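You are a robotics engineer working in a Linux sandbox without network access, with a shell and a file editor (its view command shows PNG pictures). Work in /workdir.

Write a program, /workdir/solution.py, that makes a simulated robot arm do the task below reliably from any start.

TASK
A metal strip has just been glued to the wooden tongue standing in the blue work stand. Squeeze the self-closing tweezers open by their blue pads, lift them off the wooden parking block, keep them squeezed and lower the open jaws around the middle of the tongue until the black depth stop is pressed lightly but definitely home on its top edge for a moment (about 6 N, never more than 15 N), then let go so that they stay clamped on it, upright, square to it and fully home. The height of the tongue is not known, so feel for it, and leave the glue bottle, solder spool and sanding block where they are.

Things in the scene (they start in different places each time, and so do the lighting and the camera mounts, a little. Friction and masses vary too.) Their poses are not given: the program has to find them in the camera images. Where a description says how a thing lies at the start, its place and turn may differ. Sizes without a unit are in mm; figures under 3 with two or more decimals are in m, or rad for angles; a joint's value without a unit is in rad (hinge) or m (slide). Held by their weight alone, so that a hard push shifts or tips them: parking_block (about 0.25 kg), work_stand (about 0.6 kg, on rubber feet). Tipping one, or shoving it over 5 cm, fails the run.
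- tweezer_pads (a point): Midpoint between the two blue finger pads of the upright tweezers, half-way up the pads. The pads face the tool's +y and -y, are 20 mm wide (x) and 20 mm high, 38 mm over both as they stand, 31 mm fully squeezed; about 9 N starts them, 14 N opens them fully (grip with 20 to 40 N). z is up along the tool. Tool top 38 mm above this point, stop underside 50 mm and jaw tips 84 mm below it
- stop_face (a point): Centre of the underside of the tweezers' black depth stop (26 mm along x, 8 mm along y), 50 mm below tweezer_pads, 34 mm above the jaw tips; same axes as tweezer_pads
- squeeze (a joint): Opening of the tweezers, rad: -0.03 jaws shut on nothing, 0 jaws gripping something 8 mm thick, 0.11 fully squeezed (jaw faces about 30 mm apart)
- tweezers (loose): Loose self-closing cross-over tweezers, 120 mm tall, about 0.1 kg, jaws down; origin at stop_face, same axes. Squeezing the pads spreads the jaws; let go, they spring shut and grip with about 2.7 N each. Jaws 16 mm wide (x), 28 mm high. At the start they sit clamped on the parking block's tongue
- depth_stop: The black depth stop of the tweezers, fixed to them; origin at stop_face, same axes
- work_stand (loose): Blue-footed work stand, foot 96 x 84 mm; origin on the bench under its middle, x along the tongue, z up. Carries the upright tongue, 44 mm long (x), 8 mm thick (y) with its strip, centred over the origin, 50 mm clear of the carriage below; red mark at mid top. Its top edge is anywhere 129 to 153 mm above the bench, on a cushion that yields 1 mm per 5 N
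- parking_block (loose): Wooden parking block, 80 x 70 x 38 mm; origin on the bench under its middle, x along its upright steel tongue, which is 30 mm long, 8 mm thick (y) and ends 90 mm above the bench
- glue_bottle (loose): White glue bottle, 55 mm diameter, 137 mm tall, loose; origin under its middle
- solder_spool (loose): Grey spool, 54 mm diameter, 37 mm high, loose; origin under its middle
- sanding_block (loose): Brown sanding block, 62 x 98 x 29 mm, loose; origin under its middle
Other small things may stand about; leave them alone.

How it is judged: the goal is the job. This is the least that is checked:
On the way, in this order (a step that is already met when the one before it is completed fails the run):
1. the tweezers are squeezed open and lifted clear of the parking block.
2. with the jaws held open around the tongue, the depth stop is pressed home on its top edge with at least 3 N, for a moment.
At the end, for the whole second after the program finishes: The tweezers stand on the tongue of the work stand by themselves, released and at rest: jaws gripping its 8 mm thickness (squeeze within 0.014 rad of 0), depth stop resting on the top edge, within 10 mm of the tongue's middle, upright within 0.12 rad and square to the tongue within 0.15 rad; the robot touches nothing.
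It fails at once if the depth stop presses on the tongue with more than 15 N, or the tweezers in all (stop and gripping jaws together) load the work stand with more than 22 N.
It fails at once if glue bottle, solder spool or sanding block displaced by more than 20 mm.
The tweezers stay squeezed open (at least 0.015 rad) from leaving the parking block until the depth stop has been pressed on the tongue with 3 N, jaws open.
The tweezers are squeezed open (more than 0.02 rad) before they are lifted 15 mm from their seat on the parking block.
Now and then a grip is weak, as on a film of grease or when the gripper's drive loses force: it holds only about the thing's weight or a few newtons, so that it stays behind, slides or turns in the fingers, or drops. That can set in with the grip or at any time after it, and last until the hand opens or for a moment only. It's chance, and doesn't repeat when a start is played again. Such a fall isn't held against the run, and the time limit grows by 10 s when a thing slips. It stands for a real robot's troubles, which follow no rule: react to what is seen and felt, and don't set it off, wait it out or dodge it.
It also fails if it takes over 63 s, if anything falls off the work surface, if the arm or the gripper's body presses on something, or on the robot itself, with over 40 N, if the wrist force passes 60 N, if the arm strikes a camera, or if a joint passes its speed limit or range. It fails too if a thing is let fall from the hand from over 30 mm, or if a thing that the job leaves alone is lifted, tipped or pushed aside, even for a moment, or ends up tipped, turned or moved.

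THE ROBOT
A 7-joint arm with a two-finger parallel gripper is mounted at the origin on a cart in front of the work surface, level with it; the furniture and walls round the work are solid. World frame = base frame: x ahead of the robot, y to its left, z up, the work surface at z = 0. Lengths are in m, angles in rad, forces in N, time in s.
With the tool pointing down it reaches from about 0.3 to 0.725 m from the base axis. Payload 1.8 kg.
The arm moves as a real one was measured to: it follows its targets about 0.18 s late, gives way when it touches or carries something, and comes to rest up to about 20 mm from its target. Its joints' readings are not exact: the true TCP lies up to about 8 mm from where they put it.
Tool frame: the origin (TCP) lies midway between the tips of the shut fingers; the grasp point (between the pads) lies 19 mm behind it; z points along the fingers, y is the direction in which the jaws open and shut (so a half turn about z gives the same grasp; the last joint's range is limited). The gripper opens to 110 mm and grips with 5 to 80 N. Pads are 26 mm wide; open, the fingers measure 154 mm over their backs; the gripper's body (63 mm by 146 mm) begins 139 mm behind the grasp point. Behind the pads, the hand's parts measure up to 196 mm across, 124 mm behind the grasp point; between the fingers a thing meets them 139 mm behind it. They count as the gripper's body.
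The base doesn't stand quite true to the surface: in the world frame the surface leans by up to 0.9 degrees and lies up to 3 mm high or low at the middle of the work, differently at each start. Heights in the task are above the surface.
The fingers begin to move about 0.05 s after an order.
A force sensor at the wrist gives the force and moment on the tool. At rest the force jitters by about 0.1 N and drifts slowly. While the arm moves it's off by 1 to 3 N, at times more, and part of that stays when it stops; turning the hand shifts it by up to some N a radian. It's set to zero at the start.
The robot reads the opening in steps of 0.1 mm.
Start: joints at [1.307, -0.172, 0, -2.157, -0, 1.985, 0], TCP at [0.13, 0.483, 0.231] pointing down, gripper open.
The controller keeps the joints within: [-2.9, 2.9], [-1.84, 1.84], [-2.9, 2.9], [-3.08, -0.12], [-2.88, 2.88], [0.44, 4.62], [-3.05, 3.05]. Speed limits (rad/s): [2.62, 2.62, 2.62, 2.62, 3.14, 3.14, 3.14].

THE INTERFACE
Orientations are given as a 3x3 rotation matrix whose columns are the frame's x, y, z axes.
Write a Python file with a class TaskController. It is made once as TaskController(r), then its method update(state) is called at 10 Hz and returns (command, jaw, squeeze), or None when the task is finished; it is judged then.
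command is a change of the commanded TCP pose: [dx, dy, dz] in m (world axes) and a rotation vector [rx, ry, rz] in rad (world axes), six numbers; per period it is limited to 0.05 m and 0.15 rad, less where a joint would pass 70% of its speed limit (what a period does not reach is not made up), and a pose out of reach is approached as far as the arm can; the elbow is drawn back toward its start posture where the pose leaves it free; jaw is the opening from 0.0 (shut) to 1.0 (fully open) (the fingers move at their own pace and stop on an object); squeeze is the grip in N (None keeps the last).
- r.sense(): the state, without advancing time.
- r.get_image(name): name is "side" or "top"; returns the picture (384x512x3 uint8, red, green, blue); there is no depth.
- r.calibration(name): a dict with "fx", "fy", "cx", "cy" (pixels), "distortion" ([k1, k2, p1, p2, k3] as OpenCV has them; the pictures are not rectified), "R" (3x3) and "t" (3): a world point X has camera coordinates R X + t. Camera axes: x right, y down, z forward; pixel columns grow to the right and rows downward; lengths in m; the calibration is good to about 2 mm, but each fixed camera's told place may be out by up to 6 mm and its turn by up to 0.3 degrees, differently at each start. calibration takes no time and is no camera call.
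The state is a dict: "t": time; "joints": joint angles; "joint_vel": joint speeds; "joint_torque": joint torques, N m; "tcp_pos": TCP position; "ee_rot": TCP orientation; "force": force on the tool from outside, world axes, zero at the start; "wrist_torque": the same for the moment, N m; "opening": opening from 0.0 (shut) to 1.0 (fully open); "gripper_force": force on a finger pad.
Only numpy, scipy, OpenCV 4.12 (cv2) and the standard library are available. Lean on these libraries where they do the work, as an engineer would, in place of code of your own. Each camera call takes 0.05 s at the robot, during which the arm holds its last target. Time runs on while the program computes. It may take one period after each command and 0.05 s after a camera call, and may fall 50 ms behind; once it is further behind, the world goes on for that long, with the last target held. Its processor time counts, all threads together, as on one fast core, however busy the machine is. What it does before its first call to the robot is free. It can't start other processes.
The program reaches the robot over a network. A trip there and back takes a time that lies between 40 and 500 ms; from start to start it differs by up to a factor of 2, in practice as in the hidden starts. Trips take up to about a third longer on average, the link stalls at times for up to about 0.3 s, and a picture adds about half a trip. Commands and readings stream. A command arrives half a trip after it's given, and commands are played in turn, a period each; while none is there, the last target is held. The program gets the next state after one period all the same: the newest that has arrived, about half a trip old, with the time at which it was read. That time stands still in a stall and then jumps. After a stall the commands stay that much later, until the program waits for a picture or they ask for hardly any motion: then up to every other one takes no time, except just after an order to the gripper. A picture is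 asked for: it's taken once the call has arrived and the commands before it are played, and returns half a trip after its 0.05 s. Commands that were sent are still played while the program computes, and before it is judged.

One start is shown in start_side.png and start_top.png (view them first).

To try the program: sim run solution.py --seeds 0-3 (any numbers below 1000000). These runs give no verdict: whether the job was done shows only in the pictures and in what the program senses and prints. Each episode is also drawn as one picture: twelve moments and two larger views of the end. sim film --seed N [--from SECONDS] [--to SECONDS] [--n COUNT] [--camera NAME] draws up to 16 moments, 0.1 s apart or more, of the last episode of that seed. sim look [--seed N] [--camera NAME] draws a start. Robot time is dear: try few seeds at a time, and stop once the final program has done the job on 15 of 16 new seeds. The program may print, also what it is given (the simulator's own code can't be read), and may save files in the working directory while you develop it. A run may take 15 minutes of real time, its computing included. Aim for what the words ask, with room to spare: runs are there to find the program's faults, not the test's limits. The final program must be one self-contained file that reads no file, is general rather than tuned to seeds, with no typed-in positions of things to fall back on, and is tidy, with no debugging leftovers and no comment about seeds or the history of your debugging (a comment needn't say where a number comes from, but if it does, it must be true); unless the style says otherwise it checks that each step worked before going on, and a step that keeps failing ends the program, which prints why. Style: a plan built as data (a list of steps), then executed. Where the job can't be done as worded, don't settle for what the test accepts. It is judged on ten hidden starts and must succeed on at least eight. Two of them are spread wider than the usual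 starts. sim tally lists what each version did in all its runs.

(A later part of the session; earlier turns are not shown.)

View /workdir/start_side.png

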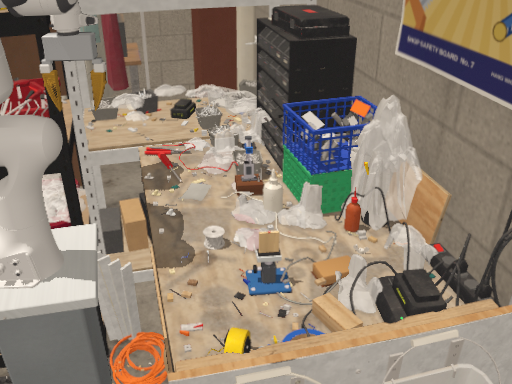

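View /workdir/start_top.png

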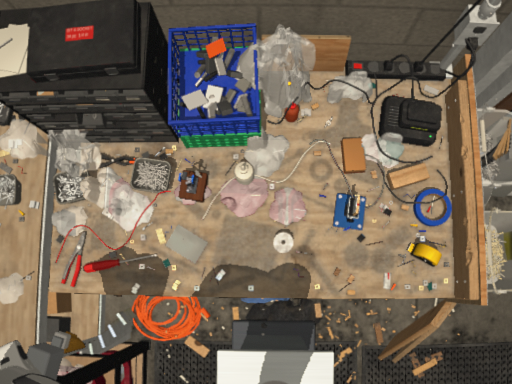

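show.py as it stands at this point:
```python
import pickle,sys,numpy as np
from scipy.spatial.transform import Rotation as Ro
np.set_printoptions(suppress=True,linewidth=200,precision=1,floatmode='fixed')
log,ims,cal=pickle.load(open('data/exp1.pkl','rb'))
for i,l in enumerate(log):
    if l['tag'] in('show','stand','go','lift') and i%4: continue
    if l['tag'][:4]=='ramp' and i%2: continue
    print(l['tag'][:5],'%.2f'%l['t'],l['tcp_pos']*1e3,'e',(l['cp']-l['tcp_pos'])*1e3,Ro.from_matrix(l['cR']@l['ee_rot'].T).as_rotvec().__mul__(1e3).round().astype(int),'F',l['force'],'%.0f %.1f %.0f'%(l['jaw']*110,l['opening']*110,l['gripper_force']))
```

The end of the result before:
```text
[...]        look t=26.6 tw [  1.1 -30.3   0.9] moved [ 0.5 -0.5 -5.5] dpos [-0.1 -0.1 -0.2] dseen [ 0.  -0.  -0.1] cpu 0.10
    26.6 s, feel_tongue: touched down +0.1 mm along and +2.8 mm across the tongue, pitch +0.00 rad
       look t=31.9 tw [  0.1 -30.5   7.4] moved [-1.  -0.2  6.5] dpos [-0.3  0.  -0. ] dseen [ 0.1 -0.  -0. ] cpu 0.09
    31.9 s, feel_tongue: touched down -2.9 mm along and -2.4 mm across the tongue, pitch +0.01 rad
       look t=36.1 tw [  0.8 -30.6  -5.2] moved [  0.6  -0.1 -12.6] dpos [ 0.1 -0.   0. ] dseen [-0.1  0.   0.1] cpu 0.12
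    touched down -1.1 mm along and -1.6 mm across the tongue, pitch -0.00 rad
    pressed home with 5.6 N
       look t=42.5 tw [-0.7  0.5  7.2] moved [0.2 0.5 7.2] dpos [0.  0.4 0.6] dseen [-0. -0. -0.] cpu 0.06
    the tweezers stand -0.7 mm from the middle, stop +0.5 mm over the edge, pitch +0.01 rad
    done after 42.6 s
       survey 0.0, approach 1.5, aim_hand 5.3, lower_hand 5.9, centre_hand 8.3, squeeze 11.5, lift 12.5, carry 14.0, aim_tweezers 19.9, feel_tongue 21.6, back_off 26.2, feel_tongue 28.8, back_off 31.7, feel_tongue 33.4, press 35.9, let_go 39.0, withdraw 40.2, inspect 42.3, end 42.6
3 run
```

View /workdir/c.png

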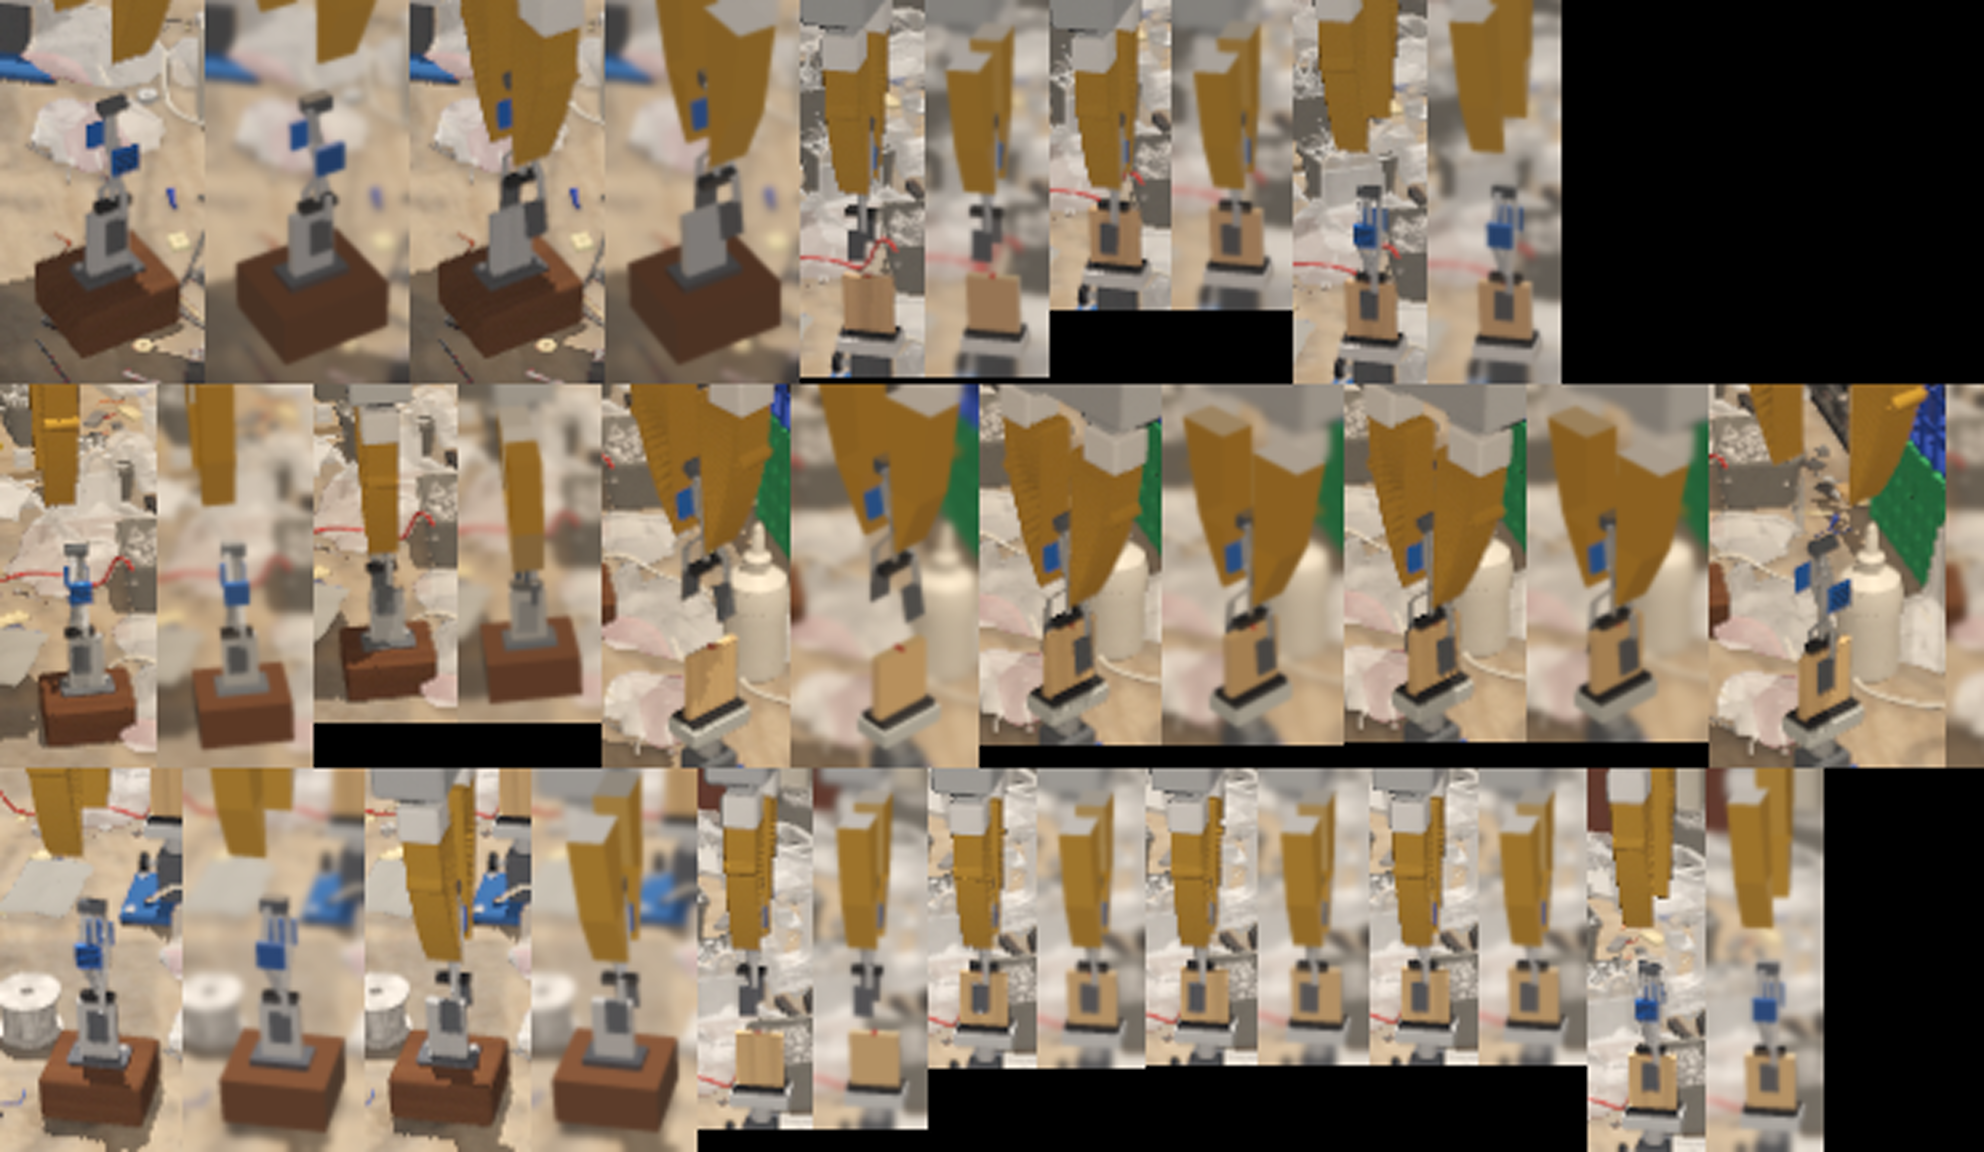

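```bash
cd /workdir; cat > show.py <<'E'
import pickle,sys,numpy as np
np.set_printoptions(suppress=True,linewidth=200,precision=1,floatmode='fixed')
L=pickle.load(open(f'data/run{sys.argv[1]}.pkl','rb'));a,b=map(float,sys.argv[2:4]);k=int(sys.argv[4]) if len(sys.argv)>4 else 1
for l in L['log'][::k]:
    if a<=l['t']<=b and l['cmd'] is not None:
        print(l['tag'][:5],'%.2f'%l['t'],l['tcp_pos']*1e3,'c',l['cmd'][:3]*1e3,'F',l['force'],'p%.1f %.0f %.1f %.0f'%(l['push'],l['jaw']*1e3,l['opening']*110,l['gripper_force']))
E
python3 show.py 2 24.8 41 | tr -s ' '; python3 show.py 0 8 14.6 | tr -s ' '
```

```text
feel_ 24.86 [562.8 195.4 182.2] c [ 0.0 -0.0 -0.6] F [-1.4 -0.6 -0.7] p0.2 0 28.9 30
feel_ 24.97 [562.8 195.4 181.6] c [ 0.0 -0.0 -0.6] F [-1.3 -0.3 -0.9] p-0.1 0 28.9 30
feel_ 25.06 [562.8 195.3 181.0] c [ 0.0 0.0 -0.6] F [-1.3 -0.5 -0.9] p-0.2 0 28.9 30
feel_ 25.06 [562.8 195.3 181.0] c [ 0.0 0.0 -0.0] F [-1.3 -0.5 -0.9] p-0.2 0 28.9 30
feel_ 25.27 [562.9 195.4 179.7] c [ 0.0 -0.0 -0.6] F [-1.1 -0.4 -1.1] p-0.3 0 28.9 30
feel_ 25.37 [562.8 195.4 179.2] c [ 0.0 -0.0 -0.6] F [-1.4 -0.4 -1.0] p-0.3 0 28.9 30
feel_ 25.46 [562.9 195.4 178.9] c [ 0.0 -0.0 -0.6] F [-1.4 -0.5 -0.3] p0.4 0 28.9 30
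feel_ 25.54 [562.9 195.4 178.9] c [-0.0 0.0 -0.6] F [-1.6 -0.5 -0.2] p0.7 0 28.9 30
feel_ 25.66 [562.9 195.4 178.8] c [ 0.0 0.0 -0.6] F [-1.5 -0.5 0.1] p1.0 0 28.9 30
feel_ 25.77 [562.9 195.4 178.8] c [ 0.0 -0.0 -0.6] F [-1.6 -0.5 0.1] p1.1 0 28.9 30
feel_ 25.86 [562.9 195.4 178.7] c [0.0 0.0 0.4] F [-1.6 -0.6 0.4] p1.4 0 28.9 30
feel_ 25.97 [563.0 195.4 178.6] c [0.0 0.0 0.2] F [-1.9 -0.6 0.9] p1.9 0 28.9 30
feel_ 26.04 [563.0 195.4 178.5] c [-0.0 -0.0 -0.0] F [-1.9 -0.6 1.1] p2.1 0 28.9 30
back_ 26.17 [563.0 195.4 178.5] c [0.0 0.0 2.5] F [-1.7 -0.8 1.4] p2.6 0 28.9 30
back_ 26.76 [563.0 195.4 178.5] c [0.0 0.0 2.5] F [-1.7 -0.7 1.5] p2.5 0 28.9 30
back_ 26.86 [563.0 195.3 178.5] c [0.0 0.0 2.5] F [-2.1 -0.8 1.6] p2.6 0 28.9 30
back_ 26.97 [563.0 195.4 178.4] c [0.0 0.0 2.5] F [-1.9 -0.8 1.5] p2.4 0 28.9 30
back_ 27.06 [563.0 195.4 178.4] c [0.0 0.0 2.5] F [-2.0 -0.8 1.6] p2.5 0 28.9 30
back_ 27.16 [563.0 195.4 178.5] c [0.0 0.0 2.5] F [-1.9 -0.7 1.5] p2.4 0 28.9 30
back_ 27.27 [563.1 195.4 178.7] c [0.0 0.0 2.5] F [-2.0 -0.8 0.5] p1.4 0 28.9 30
back_ 27.37 [563.2 195.4 179.1] c [0.0 0.0 2.5] F [-1.7 -0.2 -0.8] p0.2 0 28.9 30
back_ 27.47 [563.8 195.6 179.6] c [0.0 0.0 2.5] F [-1.4 -0.7 -1.1] p-0.1 0 28.9 30
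back_ 27.56 [564.8 196.0 180.9] c [-1.1 -1.1 0.0] F [-1.5 -0.9 -1.3] p-0.3 0 28.9 30
back_ 27.66 [566.3 196.5 182.9] c [-1.2 -0.9 0.2] F [-1.4 -0.6 -1.0] p-0.1 0 28.9 30
back_ 27.76 [567.8 197.0 185.4] c [-1.3 -0.7 0.1] F [-1.4 -0.1 -1.0] p-0.0 0 28.9 30
back_ 27.87 [569.0 197.3 187.7] c [-1.3 -0.6 -0.0] F [-1.4 -0.3 -0.9] p0.1 0 28.9 30
back_ 27.96 [569.3 197.0 188.8] c [-1.1 -0.5 0.1] F [-1.3 -0.2 -1.1] p-0.2 0 28.9 30
back_ 28.07 [569.3 196.4 189.4] c [-1.0 -0.3 0.2] F [-1.2 -0.5 -0.9] p0.0 0 28.9 30
back_ 28.17 [568.4 195.6 189.3] c [-0.7 -0.2 0.3] F [-1.2 -0.3 -1.0] p-0.1 0 28.9 30
back_ 28.26 [567.3 195.0 189.0] c [0.0 0.0 0.0] F [-1.1 -0.5 -0.9] p-0.0 0 28.9 30
back_ 28.35 [566.2 194.5 188.9] c [0.0 0.0 0.0] F [-1.3 -0.6 -0.7] p0.3 0 28.9 30
back_ 28.46 [565.1 194.2 189.0] c [0.0 0.0 0.0] F [-1.0 -0.4 -1.0] p-0.1 0 28.9 30
back_ 28.56 [564.4 193.9 189.2] c [0.0 0.0 0.0] F [-1.1 -0.4 -0.9] p0.0 0 28.9 30
back_ 28.67 [564.3 193.9 189.5] c [0.0 0.0 0.0] F [-1.0 -0.4 -0.9] p0.0 0 28.9 30
feel_ 28.77 [564.2 193.9 189.6] c [-0.8 -0.4 -1.6] F [-1.1 -0.4 -0.8] p0.1 0 28.9 30
feel_ 28.86 [564.2 193.9 189.6] c [-0.6 -0.2 -1.6] F [-1.0 -0.5 -0.9] p-0.1 0 28.9 30
feel_ 28.97 [564.2 194.0 189.6] c [-0.4 -0.2 -1.6] F [-1.1 -0.6 -0.9] p-0.1 0 28.9 30
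feel_ 29.06 [564.1 193.9 189.6] c [-0.3 -0.1 -1.6] F [-1.1 -0.5 -1.0] p-0.1 0 28.9 30
feel_ 29.16 [563.9 193.8 189.6] c [-0.2 -0.1 -1.6] F [-0.9 -0.5 -1.0] p-0.1 0 28.9 30
feel_ 29.24 [563.6 193.6 189.4] c [-0.2 -0.1 -1.5] F [-1.4 -0.7 -0.7] p0.1 0 28.9 30
feel_ 29.37 [563.5 193.5 189.4] c [-0.2 -0.1 -1.4] F [-1.2 -0.5 -0.9] p-0.0 0 28.9 30
feel_ 29.47 [563.4 193.4 189.3] c [-0.2 -0.1 -1.4] F [-1.0 -0.7 -0.7] p0.2 0 28.9 30
feel_ 29.57 [562.8 193.2 188.5] c [-0.0 -0.0 -1.3] F [-1.2 -0.3 -0.9] p0.1 0 28.9 30
feel_ 29.66 [561.9 192.9 187.6] c [ 0.2 0.1 -1.1] F [-1.4 -0.4 -0.8] p0.1 0 28.9 30
feel_ 29.77 [560.6 192.4 186.2] c [ 0.5 0.2 -0.8] F [-1.5 -0.3 -0.9] p-0.0 0 28.9 30
feel_ 29.87 [559.5 192.1 185.0] c [ 0.6 0.2 -0.6] F [-1.6 -0.6 -1.1] p-0.2 0 28.9 30
feel_ 29.97 [558.6 191.8 183.9] c [ 0.7 0.2 -0.6] F [-1.6 -0.7 -0.8] p0.1 0 28.9 30
feel_ 30.07 [557.9 191.6 183.2] c [ 0.7 0.2 -0.6] F [-1.0 -0.4 -1.2] p-0.3 0 28.9 30
feel_ 30.15 [557.5 191.4 182.7] c [ 0.7 0.2 -0.6] F [-1.3 -0.3 -0.9] p-0.0 0 28.9 30
feel_ 30.26 [557.2 191.3 182.3] c [ 0.7 0.2 -0.6] F [-1.2 -0.3 -1.0] p-0.1 0 28.9 30
feel_ 30.36 [557.1 191.3 182.0] c [ 0.7 0.2 -0.6] F [-1.4 -0.4 -0.8] p0.1 0 28.9 30
feel_ 30.46 [557.0 191.2 181.6] c [ 0.7 0.2 -0.6] F [-1.5 -0.4 -1.0] p-0.2 0 28.9 30
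feel_ 30.57 [556.9 191.2 181.0] c [ 0.7 0.2 -0.6] F [-1.2 -0.5 -1.2] p-0.3 0 28.9 30
feel_ 30.63 [556.8 191.2 180.7] c [ 0.8 0.3 -0.6] F [-1.6 -0.4 -1.0] p-0.1 0 28.9 30
feel_ 30.63 [556.8 191.2 180.7] c [ 0.0 0.0 -0.0] F [-1.6 -0.4 -1.0] p-0.1 0 28.9 30
feel_ 30.63 [556.8 191.2 180.7] c [ 0.0 0.0 -0.0] F [-1.6 -0.4 -1.0] p0.0 0 28.9 30
feel_ 30.97 [558.4 191.8 179.0] c [ 0.2 0.0 -0.6] F [-1.7 -0.8 -0.4] p0.6 0 28.9 30
feel_ 31.07 [558.5 191.8 178.9] c [ 0.3 0.1 -0.6] F [-1.7 -0.6 -0.2] p0.8 0 28.9 30
feel_ 31.17 [558.6 191.8 178.9] c [ 0.4 0.2 -0.6] F [-1.7 -0.7 -0.2] p0.8 0 28.9 30
feel_ 31.27 [558.7 191.8 178.9] c [ 0.5 0.2 -0.6] F [-1.7 -0.8 -0.1] p0.9 0 28.9 30
feel_ 31.36 [558.7 191.8 178.8] c [0.0 0.0 0.4] F [-2.0 -0.9 0.4] p1.4 0 28.9 30
feel_ 31.45 [558.8 191.8 178.6] c [0.0 0.0 0.1] F [-2.3 -0.7 0.8] p1.8 0 28.9 30
feel_ 31.56 [558.9 191.8 178.5] c [0.0 0.0 0.1] F [-2.6 -0.9 1.4] p2.4 0 28.9 30
back_ 31.67 [559.0 191.8 178.4] c [0.0 0.0 2.5] F [-2.6 -1.1 1.8] p2.9 0 28.9 30
back_ 32.11 [559.0 191.8 178.4] c [0.0 0.0 2.5] F [-2.7 -1.0 1.8] p2.8 0 28.9 30
back_ 32.21 [559.1 191.8 178.4] c [0.0 0.0 2.5] F [-2.8 -0.9 1.7] p2.7 0 28.9 30
back_ 32.31 [559.0 191.8 178.4] c [0.0 0.0 2.5] F [-2.8 -0.8 1.8] p2.8 0 28.9 30
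back_ 32.41 [559.0 191.8 178.4] c [0.0 0.0 2.5] F [-2.8 -1.0 1.8] p2.8 0 28.9 30
back_ 32.48 [559.0 191.8 178.5] c [0.0 0.0 2.5] F [-2.7 -0.8 1.7] p2.7 0 28.9 30
back_ 32.60 [559.1 192.0 178.9] c [0.0 0.0 2.5] F [-1.9 -0.5 -0.1] p0.9 0 28.9 30
back_ 32.71 [559.4 192.2 179.4] c [0.0 0.0 2.5] F [-1.5 -0.4 -1.0] p-0.0 0 28.9 30
back_ 32.81 [560.3 192.4 180.3] c [0.0 0.0 0.0] F [-1.3 -0.3 -1.3] p-0.3 0 28.9 30
back_ 32.90 [561.5 192.9 181.8] c [0.0 0.0 0.0] F [-1.6 -0.4 -1.5] p-0.5 0 28.9 30
back_ 33.01 [563.2 193.4 184.3] c [0.0 0.0 0.0] F [-1.2 -0.6 -1.1] p-0.2 0 28.9 30
back_ 33.10 [564.2 193.7 186.2] c [0.0 0.0 0.0] F [-1.7 -0.2 -1.2] p-0.2 0 28.9 30
back_ 33.20 [564.8 193.9 187.6] c [0.0 0.0 0.0] F [-1.3 -0.4 -1.0] p0.0 0 28.9 30
back_ 33.31 [564.9 193.9 187.9] c [0.0 0.0 0.0] F [-1.4 -0.5 -0.9] p0.1 0 28.9 30
feel_ 33.39 [564.9 193.9 187.9] c [-0.9 -0.4 -1.6] F [-1.3 -0.4 -0.8] p0.1 0 28.9 30
feel_ 33.51 [564.9 193.9 187.9] c [-0.6 -0.3 -1.6] F [-1.5 -0.5 -1.2] p-0.3 0 28.9 30
feel_ 33.61 [564.9 193.9 187.9] c [-0.4 -0.2 -1.6] F [-1.5 -0.5 -1.0] p-0.1 0 28.9 30
feel_ 33.69 [564.9 193.9 187.9] c [-0.3 -0.1 -1.5] F [-1.7 -0.5 -1.1] p-0.2 0 28.9 30
feel_ 33.81 [564.9 193.9 187.9] c [-0.3 -0.1 -1.2] F [-1.4 -0.4 -1.1] p-0.2 0 28.9 30
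feel_ 33.91 [564.9 193.8 187.9] c [-0.3 -0.1 -1.2] F [-1.5 -0.7 -1.0] p-0.1 0 28.9 30
feel_ 33.98 [565.0 193.8 187.9] c [-0.4 -0.2 -1.2] F [-1.3 -0.5 -1.0] p-0.1 0 28.9 30
feel_ 34.11 [565.0 193.7 187.9] c [-0.4 -0.1 -1.3] F [-1.2 -0.5 -0.9] p-0.0 0 28.9 30
feel_ 34.19 [564.8 193.6 187.7] c [-0.3 -0.1 -1.3] F [-1.3 -0.4 -0.9] p0.1 0 28.9 30
feel_ 34.30 [564.2 193.4 187.0] c [-0.1 -0.1 -1.1] F [-1.1 -0.4 -0.9] p0.1 0 28.9 30
feel_ 34.41 [563.4 193.2 185.7] c [ 0.1 -0.0 -0.7] F [-1.4 -0.1 -1.0] p0.1 0 28.9 30
feel_ 34.47 [562.9 193.0 184.9] c [ 0.1 0.0 -0.7] F [-1.1 -0.4 -1.1] p-0.1 0 28.9 30
feel_ 34.61 [562.0 192.6 183.1] c [ 0.3 0.1 -0.6] F [-1.5 -0.2 -1.2] p-0.2 0 28.9 30
feel_ 34.71 [561.5 192.5 181.9] c [ 0.3 0.1 -0.6] F [-1.5 -0.5 -1.2] p-0.2 0 28.9 30
feel_ 34.79 [561.3 192.4 181.3] c [ 0.2 0.0 -0.6] F [-1.3 -0.6 -0.9] p0.1 0 28.9 30
feel_ 34.91 [561.1 192.3 180.5] c [ 0.2 0.1 -0.6] F [-1.4 -0.5 -1.2] p-0.2 0 28.9 30
feel_ 35.01 [560.9 192.2 180.0] c [ 0.2 0.1 -0.6] F [-1.5 -0.3 -1.2] p-0.2 0 28.9 30
feel_ 35.11 [560.7 192.2 179.6] c [ 0.3 0.1 -0.6] F [-1.3 -0.4 -1.1] p-0.2 0 28.9 30
feel_ 35.21 [560.4 192.1 179.2] c [ 0.4 0.1 -0.6] F [-1.3 -0.2 -1.1] p-0.1 0 28.9 30
feel_ 35.31 [560.3 192.1 178.9] c [ 0.4 0.1 -0.6] F [-1.1 -0.3 -0.3] p0.8 0 28.9 30
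feel_ 35.40 [560.2 192.1 178.9] c [ 0.3 0.1 -0.6] F [-1.1 -0.3 -0.2] p0.9 0 28.9 30
feel_ 35.51 [560.2 192.1 178.9] c [ 0.3 0.1 -0.6] F [-1.1 -0.3 -0.3] p0.9 0 28.9 30
feel_ 35.61 [560.2 192.1 178.8] c [ 0.3 0.1 -0.6] F [-1.0 -0.5 0.0] p1.2 0 28.9 30
feel_ 35.70 [560.3 192.1 178.7] c [0.0 0.0 0.4] F [-1.3 -0.4 0.4] p1.6 0 28.9 30
feel_ 35.80 [560.4 192.1 178.6] c [0.0 0.0 0.2] F [-1.3 -0.4 0.7] p1.9 0 28.9 30
press 35.91 [560.5 192.1 178.4] c [-0.0 -0.0 -0.7] F [-1.6 -0.4 1.2] p2.6 0 28.9 30
press 36.31 [560.5 192.1 178.4] c [-0.0 -0.0 -0.7] F [-1.7 -0.5 1.4] p2.6 0 28.9 30
press 36.41 [560.5 192.1 178.4] c [-0.0 -0.0 -0.5] F [-1.6 -0.5 1.5] p2.7 0 28.9 30
press 36.50 [560.5 192.1 178.5] c [-0.0 -0.0 -0.4] F [-1.5 -0.5 1.3] p2.5 0 28.9 30
press 36.61 [560.5 192.1 178.3] c [-0.0 -0.0 -0.2] F [-1.7 -0.6 1.7] p2.9 0 28.9 30
press 36.71 [560.5 192.1 178.3] c [-0.0 -0.0 -0.1] F [-2.0 -0.8 2.3] p3.4 0 28.9 30
press 36.78 [560.6 192.1 178.2] c [-0.0 -0.0 -0.2] F [-1.9 -0.6 2.4] p3.5 0 28.9 30
press 36.89 [560.6 192.1 178.2] c [-0.0 -0.0 -0.3] F [-2.0 -0.8 2.5] p3.6 0 28.9 30
press 36.99 [560.6 192.1 178.1] c [-0.0 -0.0 -0.3] F [-2.0 -0.6 2.6] p3.7 0 28.9 30
press 37.10 [560.6 192.2 178.1] c [-0.0 -0.0 -0.2] F [-2.0 -0.8 2.8] p4.0 0 28.9 30
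press 37.21 [560.6 192.1 178.1] c [-0.0 -0.0 -0.2] F [-2.1 -0.7 2.8] p3.9 0 28.9 30
press 37.31 [560.6 192.1 178.1] c [-0.0 -0.0 -0.1] F [-2.0 -0.6 3.1] p4.3 0 28.9 30
press 37.41 [560.6 192.1 178.0] c [-0.0 -0.0 -0.1] F [-2.2 -0.8 3.3] p4.4 0 28.9 30
press 37.51 [560.7 192.1 178.0] c [-0.0 -0.0 -0.2] F [-2.2 -0.7 3.3] p4.5 0 28.9 30
press 37.59 [560.7 192.1 177.9] c [-0.0 -0.0 -0.2] F [-2.2 -0.8 3.5] p4.6 0 28.9 30
press 37.59 [560.7 192.1 177.9] c [-0.0 -0.0 -0.0] F [-2.2 -0.8 3.5] p4.6 0 28.9 30
press 37.81 [560.7 192.1 177.9] c [-0.0 -0.0 -0.2] F [-2.2 -0.7 3.5] p4.6 0 28.9 30
press 37.91 [560.7 192.1 177.8] c [-0.0 -0.0 -0.1] F [-2.3 -0.7 3.8] p5.0 0 28.9 30
press 38.01 [560.7 192.1 177.8] c [-0.0 -0.0 -0.1] F [-2.2 -0.8 4.0] p5.1 0 28.9 30
press 38.10 [560.7 192.1 177.8] c [-0.0 -0.0 -0.2] F [-2.3 -0.8 3.7] p4.8 0 28.9 30
press 38.19 [560.7 192.1 177.8] c [-0.0 -0.0 -0.1] F [-2.3 -0.7 3.9] p5.0 0 28.9 30
press 38.31 [560.7 192.1 177.8] c [-0.0 -0.0 -0.1] F [-2.2 -0.9 3.9] p5.1 0 28.9 30
press 38.41 [560.7 192.1 177.8] c [-0.0 -0.0 -0.1] F [-2.5 -0.9 4.0] p5.2 0 28.9 30
press 38.51 [560.7 192.1 177.8] c [-0.0 -0.0 -0.1] F [-2.2 -0.9 4.1] p5.2 0 28.9 30
press 38.61 [560.7 192.1 177.8] c [-0.0 -0.0 -0.1] F [-2.4 -0.8 4.2] p5.3 0 28.9 30
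press 38.71 [560.7 192.1 177.7] c [-0.0 -0.0 -0.1] F [-2.5 -0.9 4.2] p5.4 0 28.9 30
press 38.81 [560.7 192.1 177.7] c [-0.0 -0.0 -0.1] F [-2.2 -0.7 4.3] p5.4 0 28.9 30
press 38.91 [560.7 192.1 177.7] c [-0.0 -0.0 -0.1] F [-2.4 -0.7 4.3] p5.5 0 28.9 30
let_g 39.01 [560.7 192.2 177.7] c [0.0 0.0 0.0] F [-2.3 -0.7 4.5] p5.6 30 28.9 30
let_g 39.10 [560.8 192.1 177.7] c [0.0 0.0 0.0] F [-2.4 -0.8 4.4] p5.5 32 28.9 30
let_g 39.21 [560.7 192.1 177.7] c [0.0 0.0 0.0] F [-2.5 -0.8 4.5] p5.6 33 29.2 24
let_g 39.30 [560.9 192.2 177.7] c [0.0 0.0 0.0] F [-2.6 -1.1 5.0] p6.1 35 30.5 14
let_g 39.38 [561.0 192.2 177.8] c [0.0 0.0 0.0] F [-2.7 -1.0 6.5] p7.6 36 31.9 12
let_g 39.48 [561.1 192.2 177.8] c [0.0 0.0 0.0] F [-3.0 -1.2 7.2] p8.4 38 33.3 10
let_g 39.60 [561.2 192.2 178.1] c [0.0 0.0 0.0] F [-3.3 -1.3 7.5] p8.6 39 34.9 6
let_g 39.71 [561.8 192.9 178.4] c [0.0 0.0 0.0] F [-2.4 -0.5 6.4] p7.6 41 36.5 3
let_g 39.81 [562.3 193.7 178.3] c [0.0 0.0 0.0] F [-1.2 0.3 1.3] p2.5 42 38.0 0
let_g 39.88 [561.8 193.6 176.5] c [0.0 0.0 0.0] F [-1.1 -0.2 0.1] p1.2 72 39.2 0
let_g 40.00 [560.8 193.1 172.9] c [0.0 0.0 0.0] F [-1.4 -0.4 0.0] p1.1 72 40.7 0
let_g 40.11 [560.5 192.8 171.0] c [0.0 0.0 0.0] F [-1.3 -0.3 -0.3] p0.8 72 42.8 0
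withd 40.20 [560.5 192.7 170.5] c [0.5 0.2 1.3] F [-1.3 -0.7 -0.1] p1.1 72 64.3 0
withd 40.31 [560.6 192.7 170.5] c [0.3 0.1 3.8] F [-1.1 -0.6 0.0] p1.1 72 71.2 0
withd 40.38 [560.6 192.6 170.6] c [0.2 0.1 6.1] F [-1.2 -0.5 0.1] p1.2 72 71.9 0
withd 40.49 [560.7 192.7 170.6] c [0.1 0.0 8.2] F [-1.3 -0.6 0.0] p1.2 72 72.0 0
withd 40.60 [560.9 192.8 170.7] c [0.0 0.0 9.9] F [-1.2 -0.4 -0.0] p1.1 72 72.0 0
withd 40.71 [561.0 192.8 170.8] c [ 0.1 0.0 11.2] F [-1.4 -0.4 -0.2] p1.0 72 72.0 0
withd 40.81 [562.3 193.2 172.7] c [-0.3 -0.1 12.0] F [-1.7 -0.1 -0.5] p0.6 72 72.0 0
withd 40.90 [565.4 194.3 177.6] c [-1.2 -0.4 12.3] F [-0.8 -0.3 -0.9] p0.3 72 72.0 0
lower 8.00 [ 502.4 -234.5 128.2] c [0.0 0.0 0.0] F [ 2.3 -2.3 -0.2] p-0.2 72 72.0 0
lower 8.12 [ 502.6 -234.5 124.9] c [0.0 0.0 0.0] F [ 2.5 -2.1 -0.1] p-0.1 72 72.0 0
lower 8.20 [ 502.7 -234.4 123.7] c [0.0 0.0 0.0] F [ 2.6 -2.2 -0.2] p-0.2 72 72.0 0
lower 8.31 [ 502.9 -234.3 123.4] c [0.0 0.0 0.0] F [ 2.5 -2.3 0.3] p0.3 72 72.0 0
centr 8.42 [ 503.1 -234.2 123.4] c [0.0 0.0 0.0] F [ 2.5 -2.3 0.2] p0.2 72 72.0 0
centr 8.50 [ 503.1 -234.2 123.3] c [0.0 0.0 0.0] F [ 2.7 -2.2 0.1] p0.1 72 72.0 0
centr 8.61 [ 503.2 -234.1 123.3] c [0.0 0.0 0.0] F [ 2.5 -2.4 0.1] p0.1 71 72.0 0
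centr 8.72 [ 503.3 -233.9 123.2] c [0.0 0.0 0.0] F [ 2.6 -2.4 0.2] p0.2 69 72.0 0
centr 8.82 [ 503.4 -233.7 123.1] c [0.0 0.0 0.0] F [ 2.4 -2.2 -0.1] p-0.1 68 71.6 0
centr 8.90 [ 503.5 -233.6 123.1] c [0.0 0.0 0.0] F [ 2.5 -2.3 -0.0] p-0.0 66 70.8 0
centr 9.02 [ 503.5 -233.5 123.0] c [0.0 0.0 0.0] F [ 2.5 -2.3 0.2] p0.2 65 69.0 0
centr 9.11 [ 503.6 -233.3 123.0] c [0.0 0.0 0.0] F [ 2.4 -2.4 0.1] p0.1 64 67.8 0
centr 9.22 [ 503.6 -233.2 122.9] c [0.0 0.0 0.0] F [ 2.4 -2.5 0.2] p0.2 62 66.2 0
centr 9.32 [ 503.7 -233.1 122.9] c [0.0 0.0 0.0] F [ 2.5 -2.4 0.1] p0.1 61 64.7 0
centr 9.42 [ 503.7 -233.0 122.8] c [0.0 0.0 0.0] F [ 2.6 -2.3 0.1] p0.1 59 63.4 0
centr 9.45 [ 503.8 -233.0 122.9] c [0.0 0.0 0.0] F [ 2.6 -2.3 0.1] p0.1 58 62.7 0
centr 9.62 [ 503.9 -232.8 122.8] c [0.0 0.0 0.0] F [ 2.6 -2.4 0.1] p0.1 57 61.0 0
centr 9.70 [ 503.9 -232.8 122.8] c [0.0 0.0 0.0] F [ 2.5 -2.5 0.1] p0.1 55 59.8 0
centr 9.81 [ 504.0 -232.7 122.8] c [0.0 0.0 0.0] F [ 2.5 -2.6 0.1] p0.1 54 58.3 0
centr 9.92 [ 504.0 -232.5 122.7] c [0.0 0.0 0.0] F [ 2.5 -2.4 0.2] p0.2 52 56.8 0
centr 10.01 [ 504.1 -232.5 122.7] c [0.0 0.0 0.0] F [ 2.5 -2.5 0.2] p0.2 51 55.5 0
centr 10.10 [ 504.1 -232.4 122.6] c [0.0 0.0 0.0] F [ 2.5 -2.5 0.2] p0.2 50 54.2 0
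centr 10.22 [ 504.2 -232.4 122.7] c [-1.0 -2.0 0.9] F [ 2.4 -2.9 0.1] p0.1 56 52.7 0
centr 10.30 [ 504.3 -232.9 122.7] c [-0.7 -2.0 0.6] F [ 2.7 -3.3 0.0] p0.0 56 51.4 0
centr 10.42 [ 504.5 -233.5 122.8] c [-0.5 -1.3 0.3] F [ 2.7 -3.0 -0.2] p-0.2 56 49.9 0
centr 10.52 [ 504.5 -233.4 122.8] c [-0.4 -1.0 0.3] F [ 2.7 -2.3 0.1] p0.1 56 55.2 0
centr 10.60 [ 504.6 -233.2 122.8] c [-0.4 -1.0 0.3] F [ 2.9 -2.1 0.3] p0.3 56 56.2 0
centr 10.72 [ 504.3 -233.8 122.7] c [-0.4 -0.8 0.4] F [ 2.7 -2.3 0.5] p0.5 56 56.4 0
centr 10.81 [ 503.9 -234.7 122.8] c [-0.3 -0.7 0.4] F [ 2.5 -2.5 0.2] p0.2 56 56.4 0
centr 10.92 [ 503.4 -235.7 122.7] c [-0.2 -0.6 0.4] F [ 2.8 -2.3 0.0] p0.0 56 56.4 0
centr 11.02 [ 503.1 -236.4 122.7] c [-0.2 -0.5 0.4] F [ 2.8 -2.3 -0.1] p-0.1 56 56.4 0
centr 11.12 [ 502.7 -237.1 122.7] c [-0.1 -0.4 0.4] F [ 2.3 -2.5 -0.1] p-0.1 56 56.4 0
centr 11.22 [ 502.4 -237.8 122.7] c [-0.1 -0.3 0.4] F [ 2.3 -2.1 -0.6] p-0.6 56 56.4 0
centr 11.32 [ 502.1 -238.3 122.7] c [0.0 0.0 0.0] F [ 2.3 -2.5 -0.1] p-0.1 56 56.4 0
centr 11.42 [ 501.9 -238.7 122.7] c [0.0 0.0 0.0] F [ 2.4 -2.5 -0.2] p-0.2 56 56.4 0
centr 11.52 [ 501.7 -239.1 122.7] c [0.0 0.0 0.0] F [ 2.5 -2.2 -0.1] p-0.1 56 56.4 0
centr 11.60 [ 501.6 -239.3 122.6] c [0.0 0.0 0.0] F [ 2.5 -2.2 -0.0] p-0.0 56 56.4 0
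centr 11.72 [ 501.5 -239.5 122.6] c [0.0 0.0 0.0] F [ 2.5 -2.2 0.0] p0.0 56 56.4 0
squee 11.81 [ 501.5 -239.5 122.6] c [0.0 0.0 0.0] F [ 2.6 -2.1 -0.0] p-0.0 53 56.4 0
squee 11.90 [ 501.5 -239.5 122.6] c [0.0 0.0 0.0] F [ 2.8 -2.2 -0.1] p-0.1 50 56.4 0
squee 12.01 [ 501.5 -239.5 122.6] c [0.0 0.0 0.0] F [ 2.7 -2.3 -0.2] p-0.2 47 56.4 0
squee 12.12 [ 501.5 -239.5 122.6] c [0.0 0.0 0.0] F [ 2.8 -2.1 -0.2] p-0.2 44 53.9 0
squee 12.22 [ 501.6 -239.5 122.6] c [0.0 0.0 0.0] F [ 2.5 -2.0 -0.1] p-0.1 41 51.0 0
squee 12.32 [ 501.5 -239.5 122.6] c [0.0 0.0 0.0] F [ 2.7 -2.1 -0.2] p-0.2 38 48.0 0
squee 12.42 [ 501.5 -239.4 122.6] c [0.0 0.0 0.0] F [ 2.6 -2.1 -0.2] p-0.2 35 45.0 0
squee 12.48 [ 501.5 -239.5 122.6] c [0.0 0.0 0.0] F [ 2.7 -2.1 0.1] p0.1 32 42.6 0
squee 12.62 [ 501.6 -240.0 122.6] c [0.0 0.0 0.0] F [ 3.0 -2.8 -0.1] p-0.1 29 39.1 0
squee 12.70 [ 501.6 -240.6 122.7] c [0.0 0.0 0.0] F [ 2.3 -2.1 -1.5] p-1.5 26 36.4 9
squee 12.82 [ 501.6 -240.4 122.7] c [0.0 0.0 0.0] F [ 2.8 -2.2 -1.3] p-1.3 23 33.2 12
squee 12.92 [ 501.8 -240.1 122.7] c [0.0 0.0 0.0] F [ 2.7 -2.3 -1.0] p-1.0 0 30.4 16
lift 13.02 [ 501.9 -239.8 122.7] c [0.0 0.0 0.6] F [ 3.0 -2.3 -1.0] p-1.0 0 28.9 30
lift 13.12 [ 501.9 -239.7 122.7] c [ 0.0 -0.0 1.7] F [ 2.8 -2.2 -1.2] p-1.2 0 28.9 30
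lift 13.21 [ 501.9 -239.8 122.7] c [-0.0 -0.0 2.7] F [ 2.8 -2.3 -1.2] p-1.2 0 28.9 30
lift 13.32 [ 501.9 -239.8 122.7] c [ 0.0 -0.0 3.3] F [ 2.8 -2.5 -1.2] p-1.2 0 28.9 30
lift 13.42 [ 501.9 -239.8 122.7] c [-0.0 0.0 3.7] F [ 2.6 -2.3 -0.9] p-0.9 0 28.9 30
lift 13.52 [ 501.9 -239.7 122.7] c [-0.0 -0.0 3.7] F [ 2.6 -2.1 -0.9] p-0.9 0 28.9 30
lift 13.61 [ 502.0 -239.7 122.9] c [-0.0 -0.0 3.3] F [ 2.7 -2.2 -1.2] p-1.2 0 28.9 30
lift 13.72 [ 502.6 -239.9 124.1] c [-0.2 0.1 2.7] F [ 2.4 -2.0 -1.6] p-1.6 0 28.9 30
lift 13.81 [ 503.8 -240.4 126.5] c [-0.6 0.2 1.7] F [ 2.2 -2.4 -1.2] p-1.2 0 28.9 30
lift 13.92 [ 505.7 -241.3 130.4] c [-1.0 0.4 0.6] F [ 2.1 -2.6 -1.3] p-1.3 0 28.9 30
lift 14.01 [ 507.2 -242.0 133.9] c [0.0 0.0 0.0] F [ 2.6 -2.2 -0.7] p-0.7 0 28.9 30
lift 14.11 [ 507.5 -242.1 137.3] c [0.0 0.0 0.0] F [ 2.7 -2.1 -0.7] p-0.7 0 28.9 30
lift 14.22 [ 507.1 -241.9 140.0] c [0.0 0.0 0.0] F [ 2.7 -2.4 -0.9] p-0.9 0 28.9 30
lift 14.30 [ 506.4 -241.7 141.3] c [0.0 0.0 0.0] F [ 2.6 -2.1 -0.8] p-0.8 0 28.9 30
lift 14.40 [ 506.0 -241.5 141.9] c [0.0 0.0 0.0] F [ 2.7 -2.4 -1.1] p-1.1 0 28.9 30
carry 14.50 [ 505.8 -241.5 141.9] c [0.0 0.0 1.0] F [ 2.6 -2.2 -1.0] p-1.2 0 28.9 30
```

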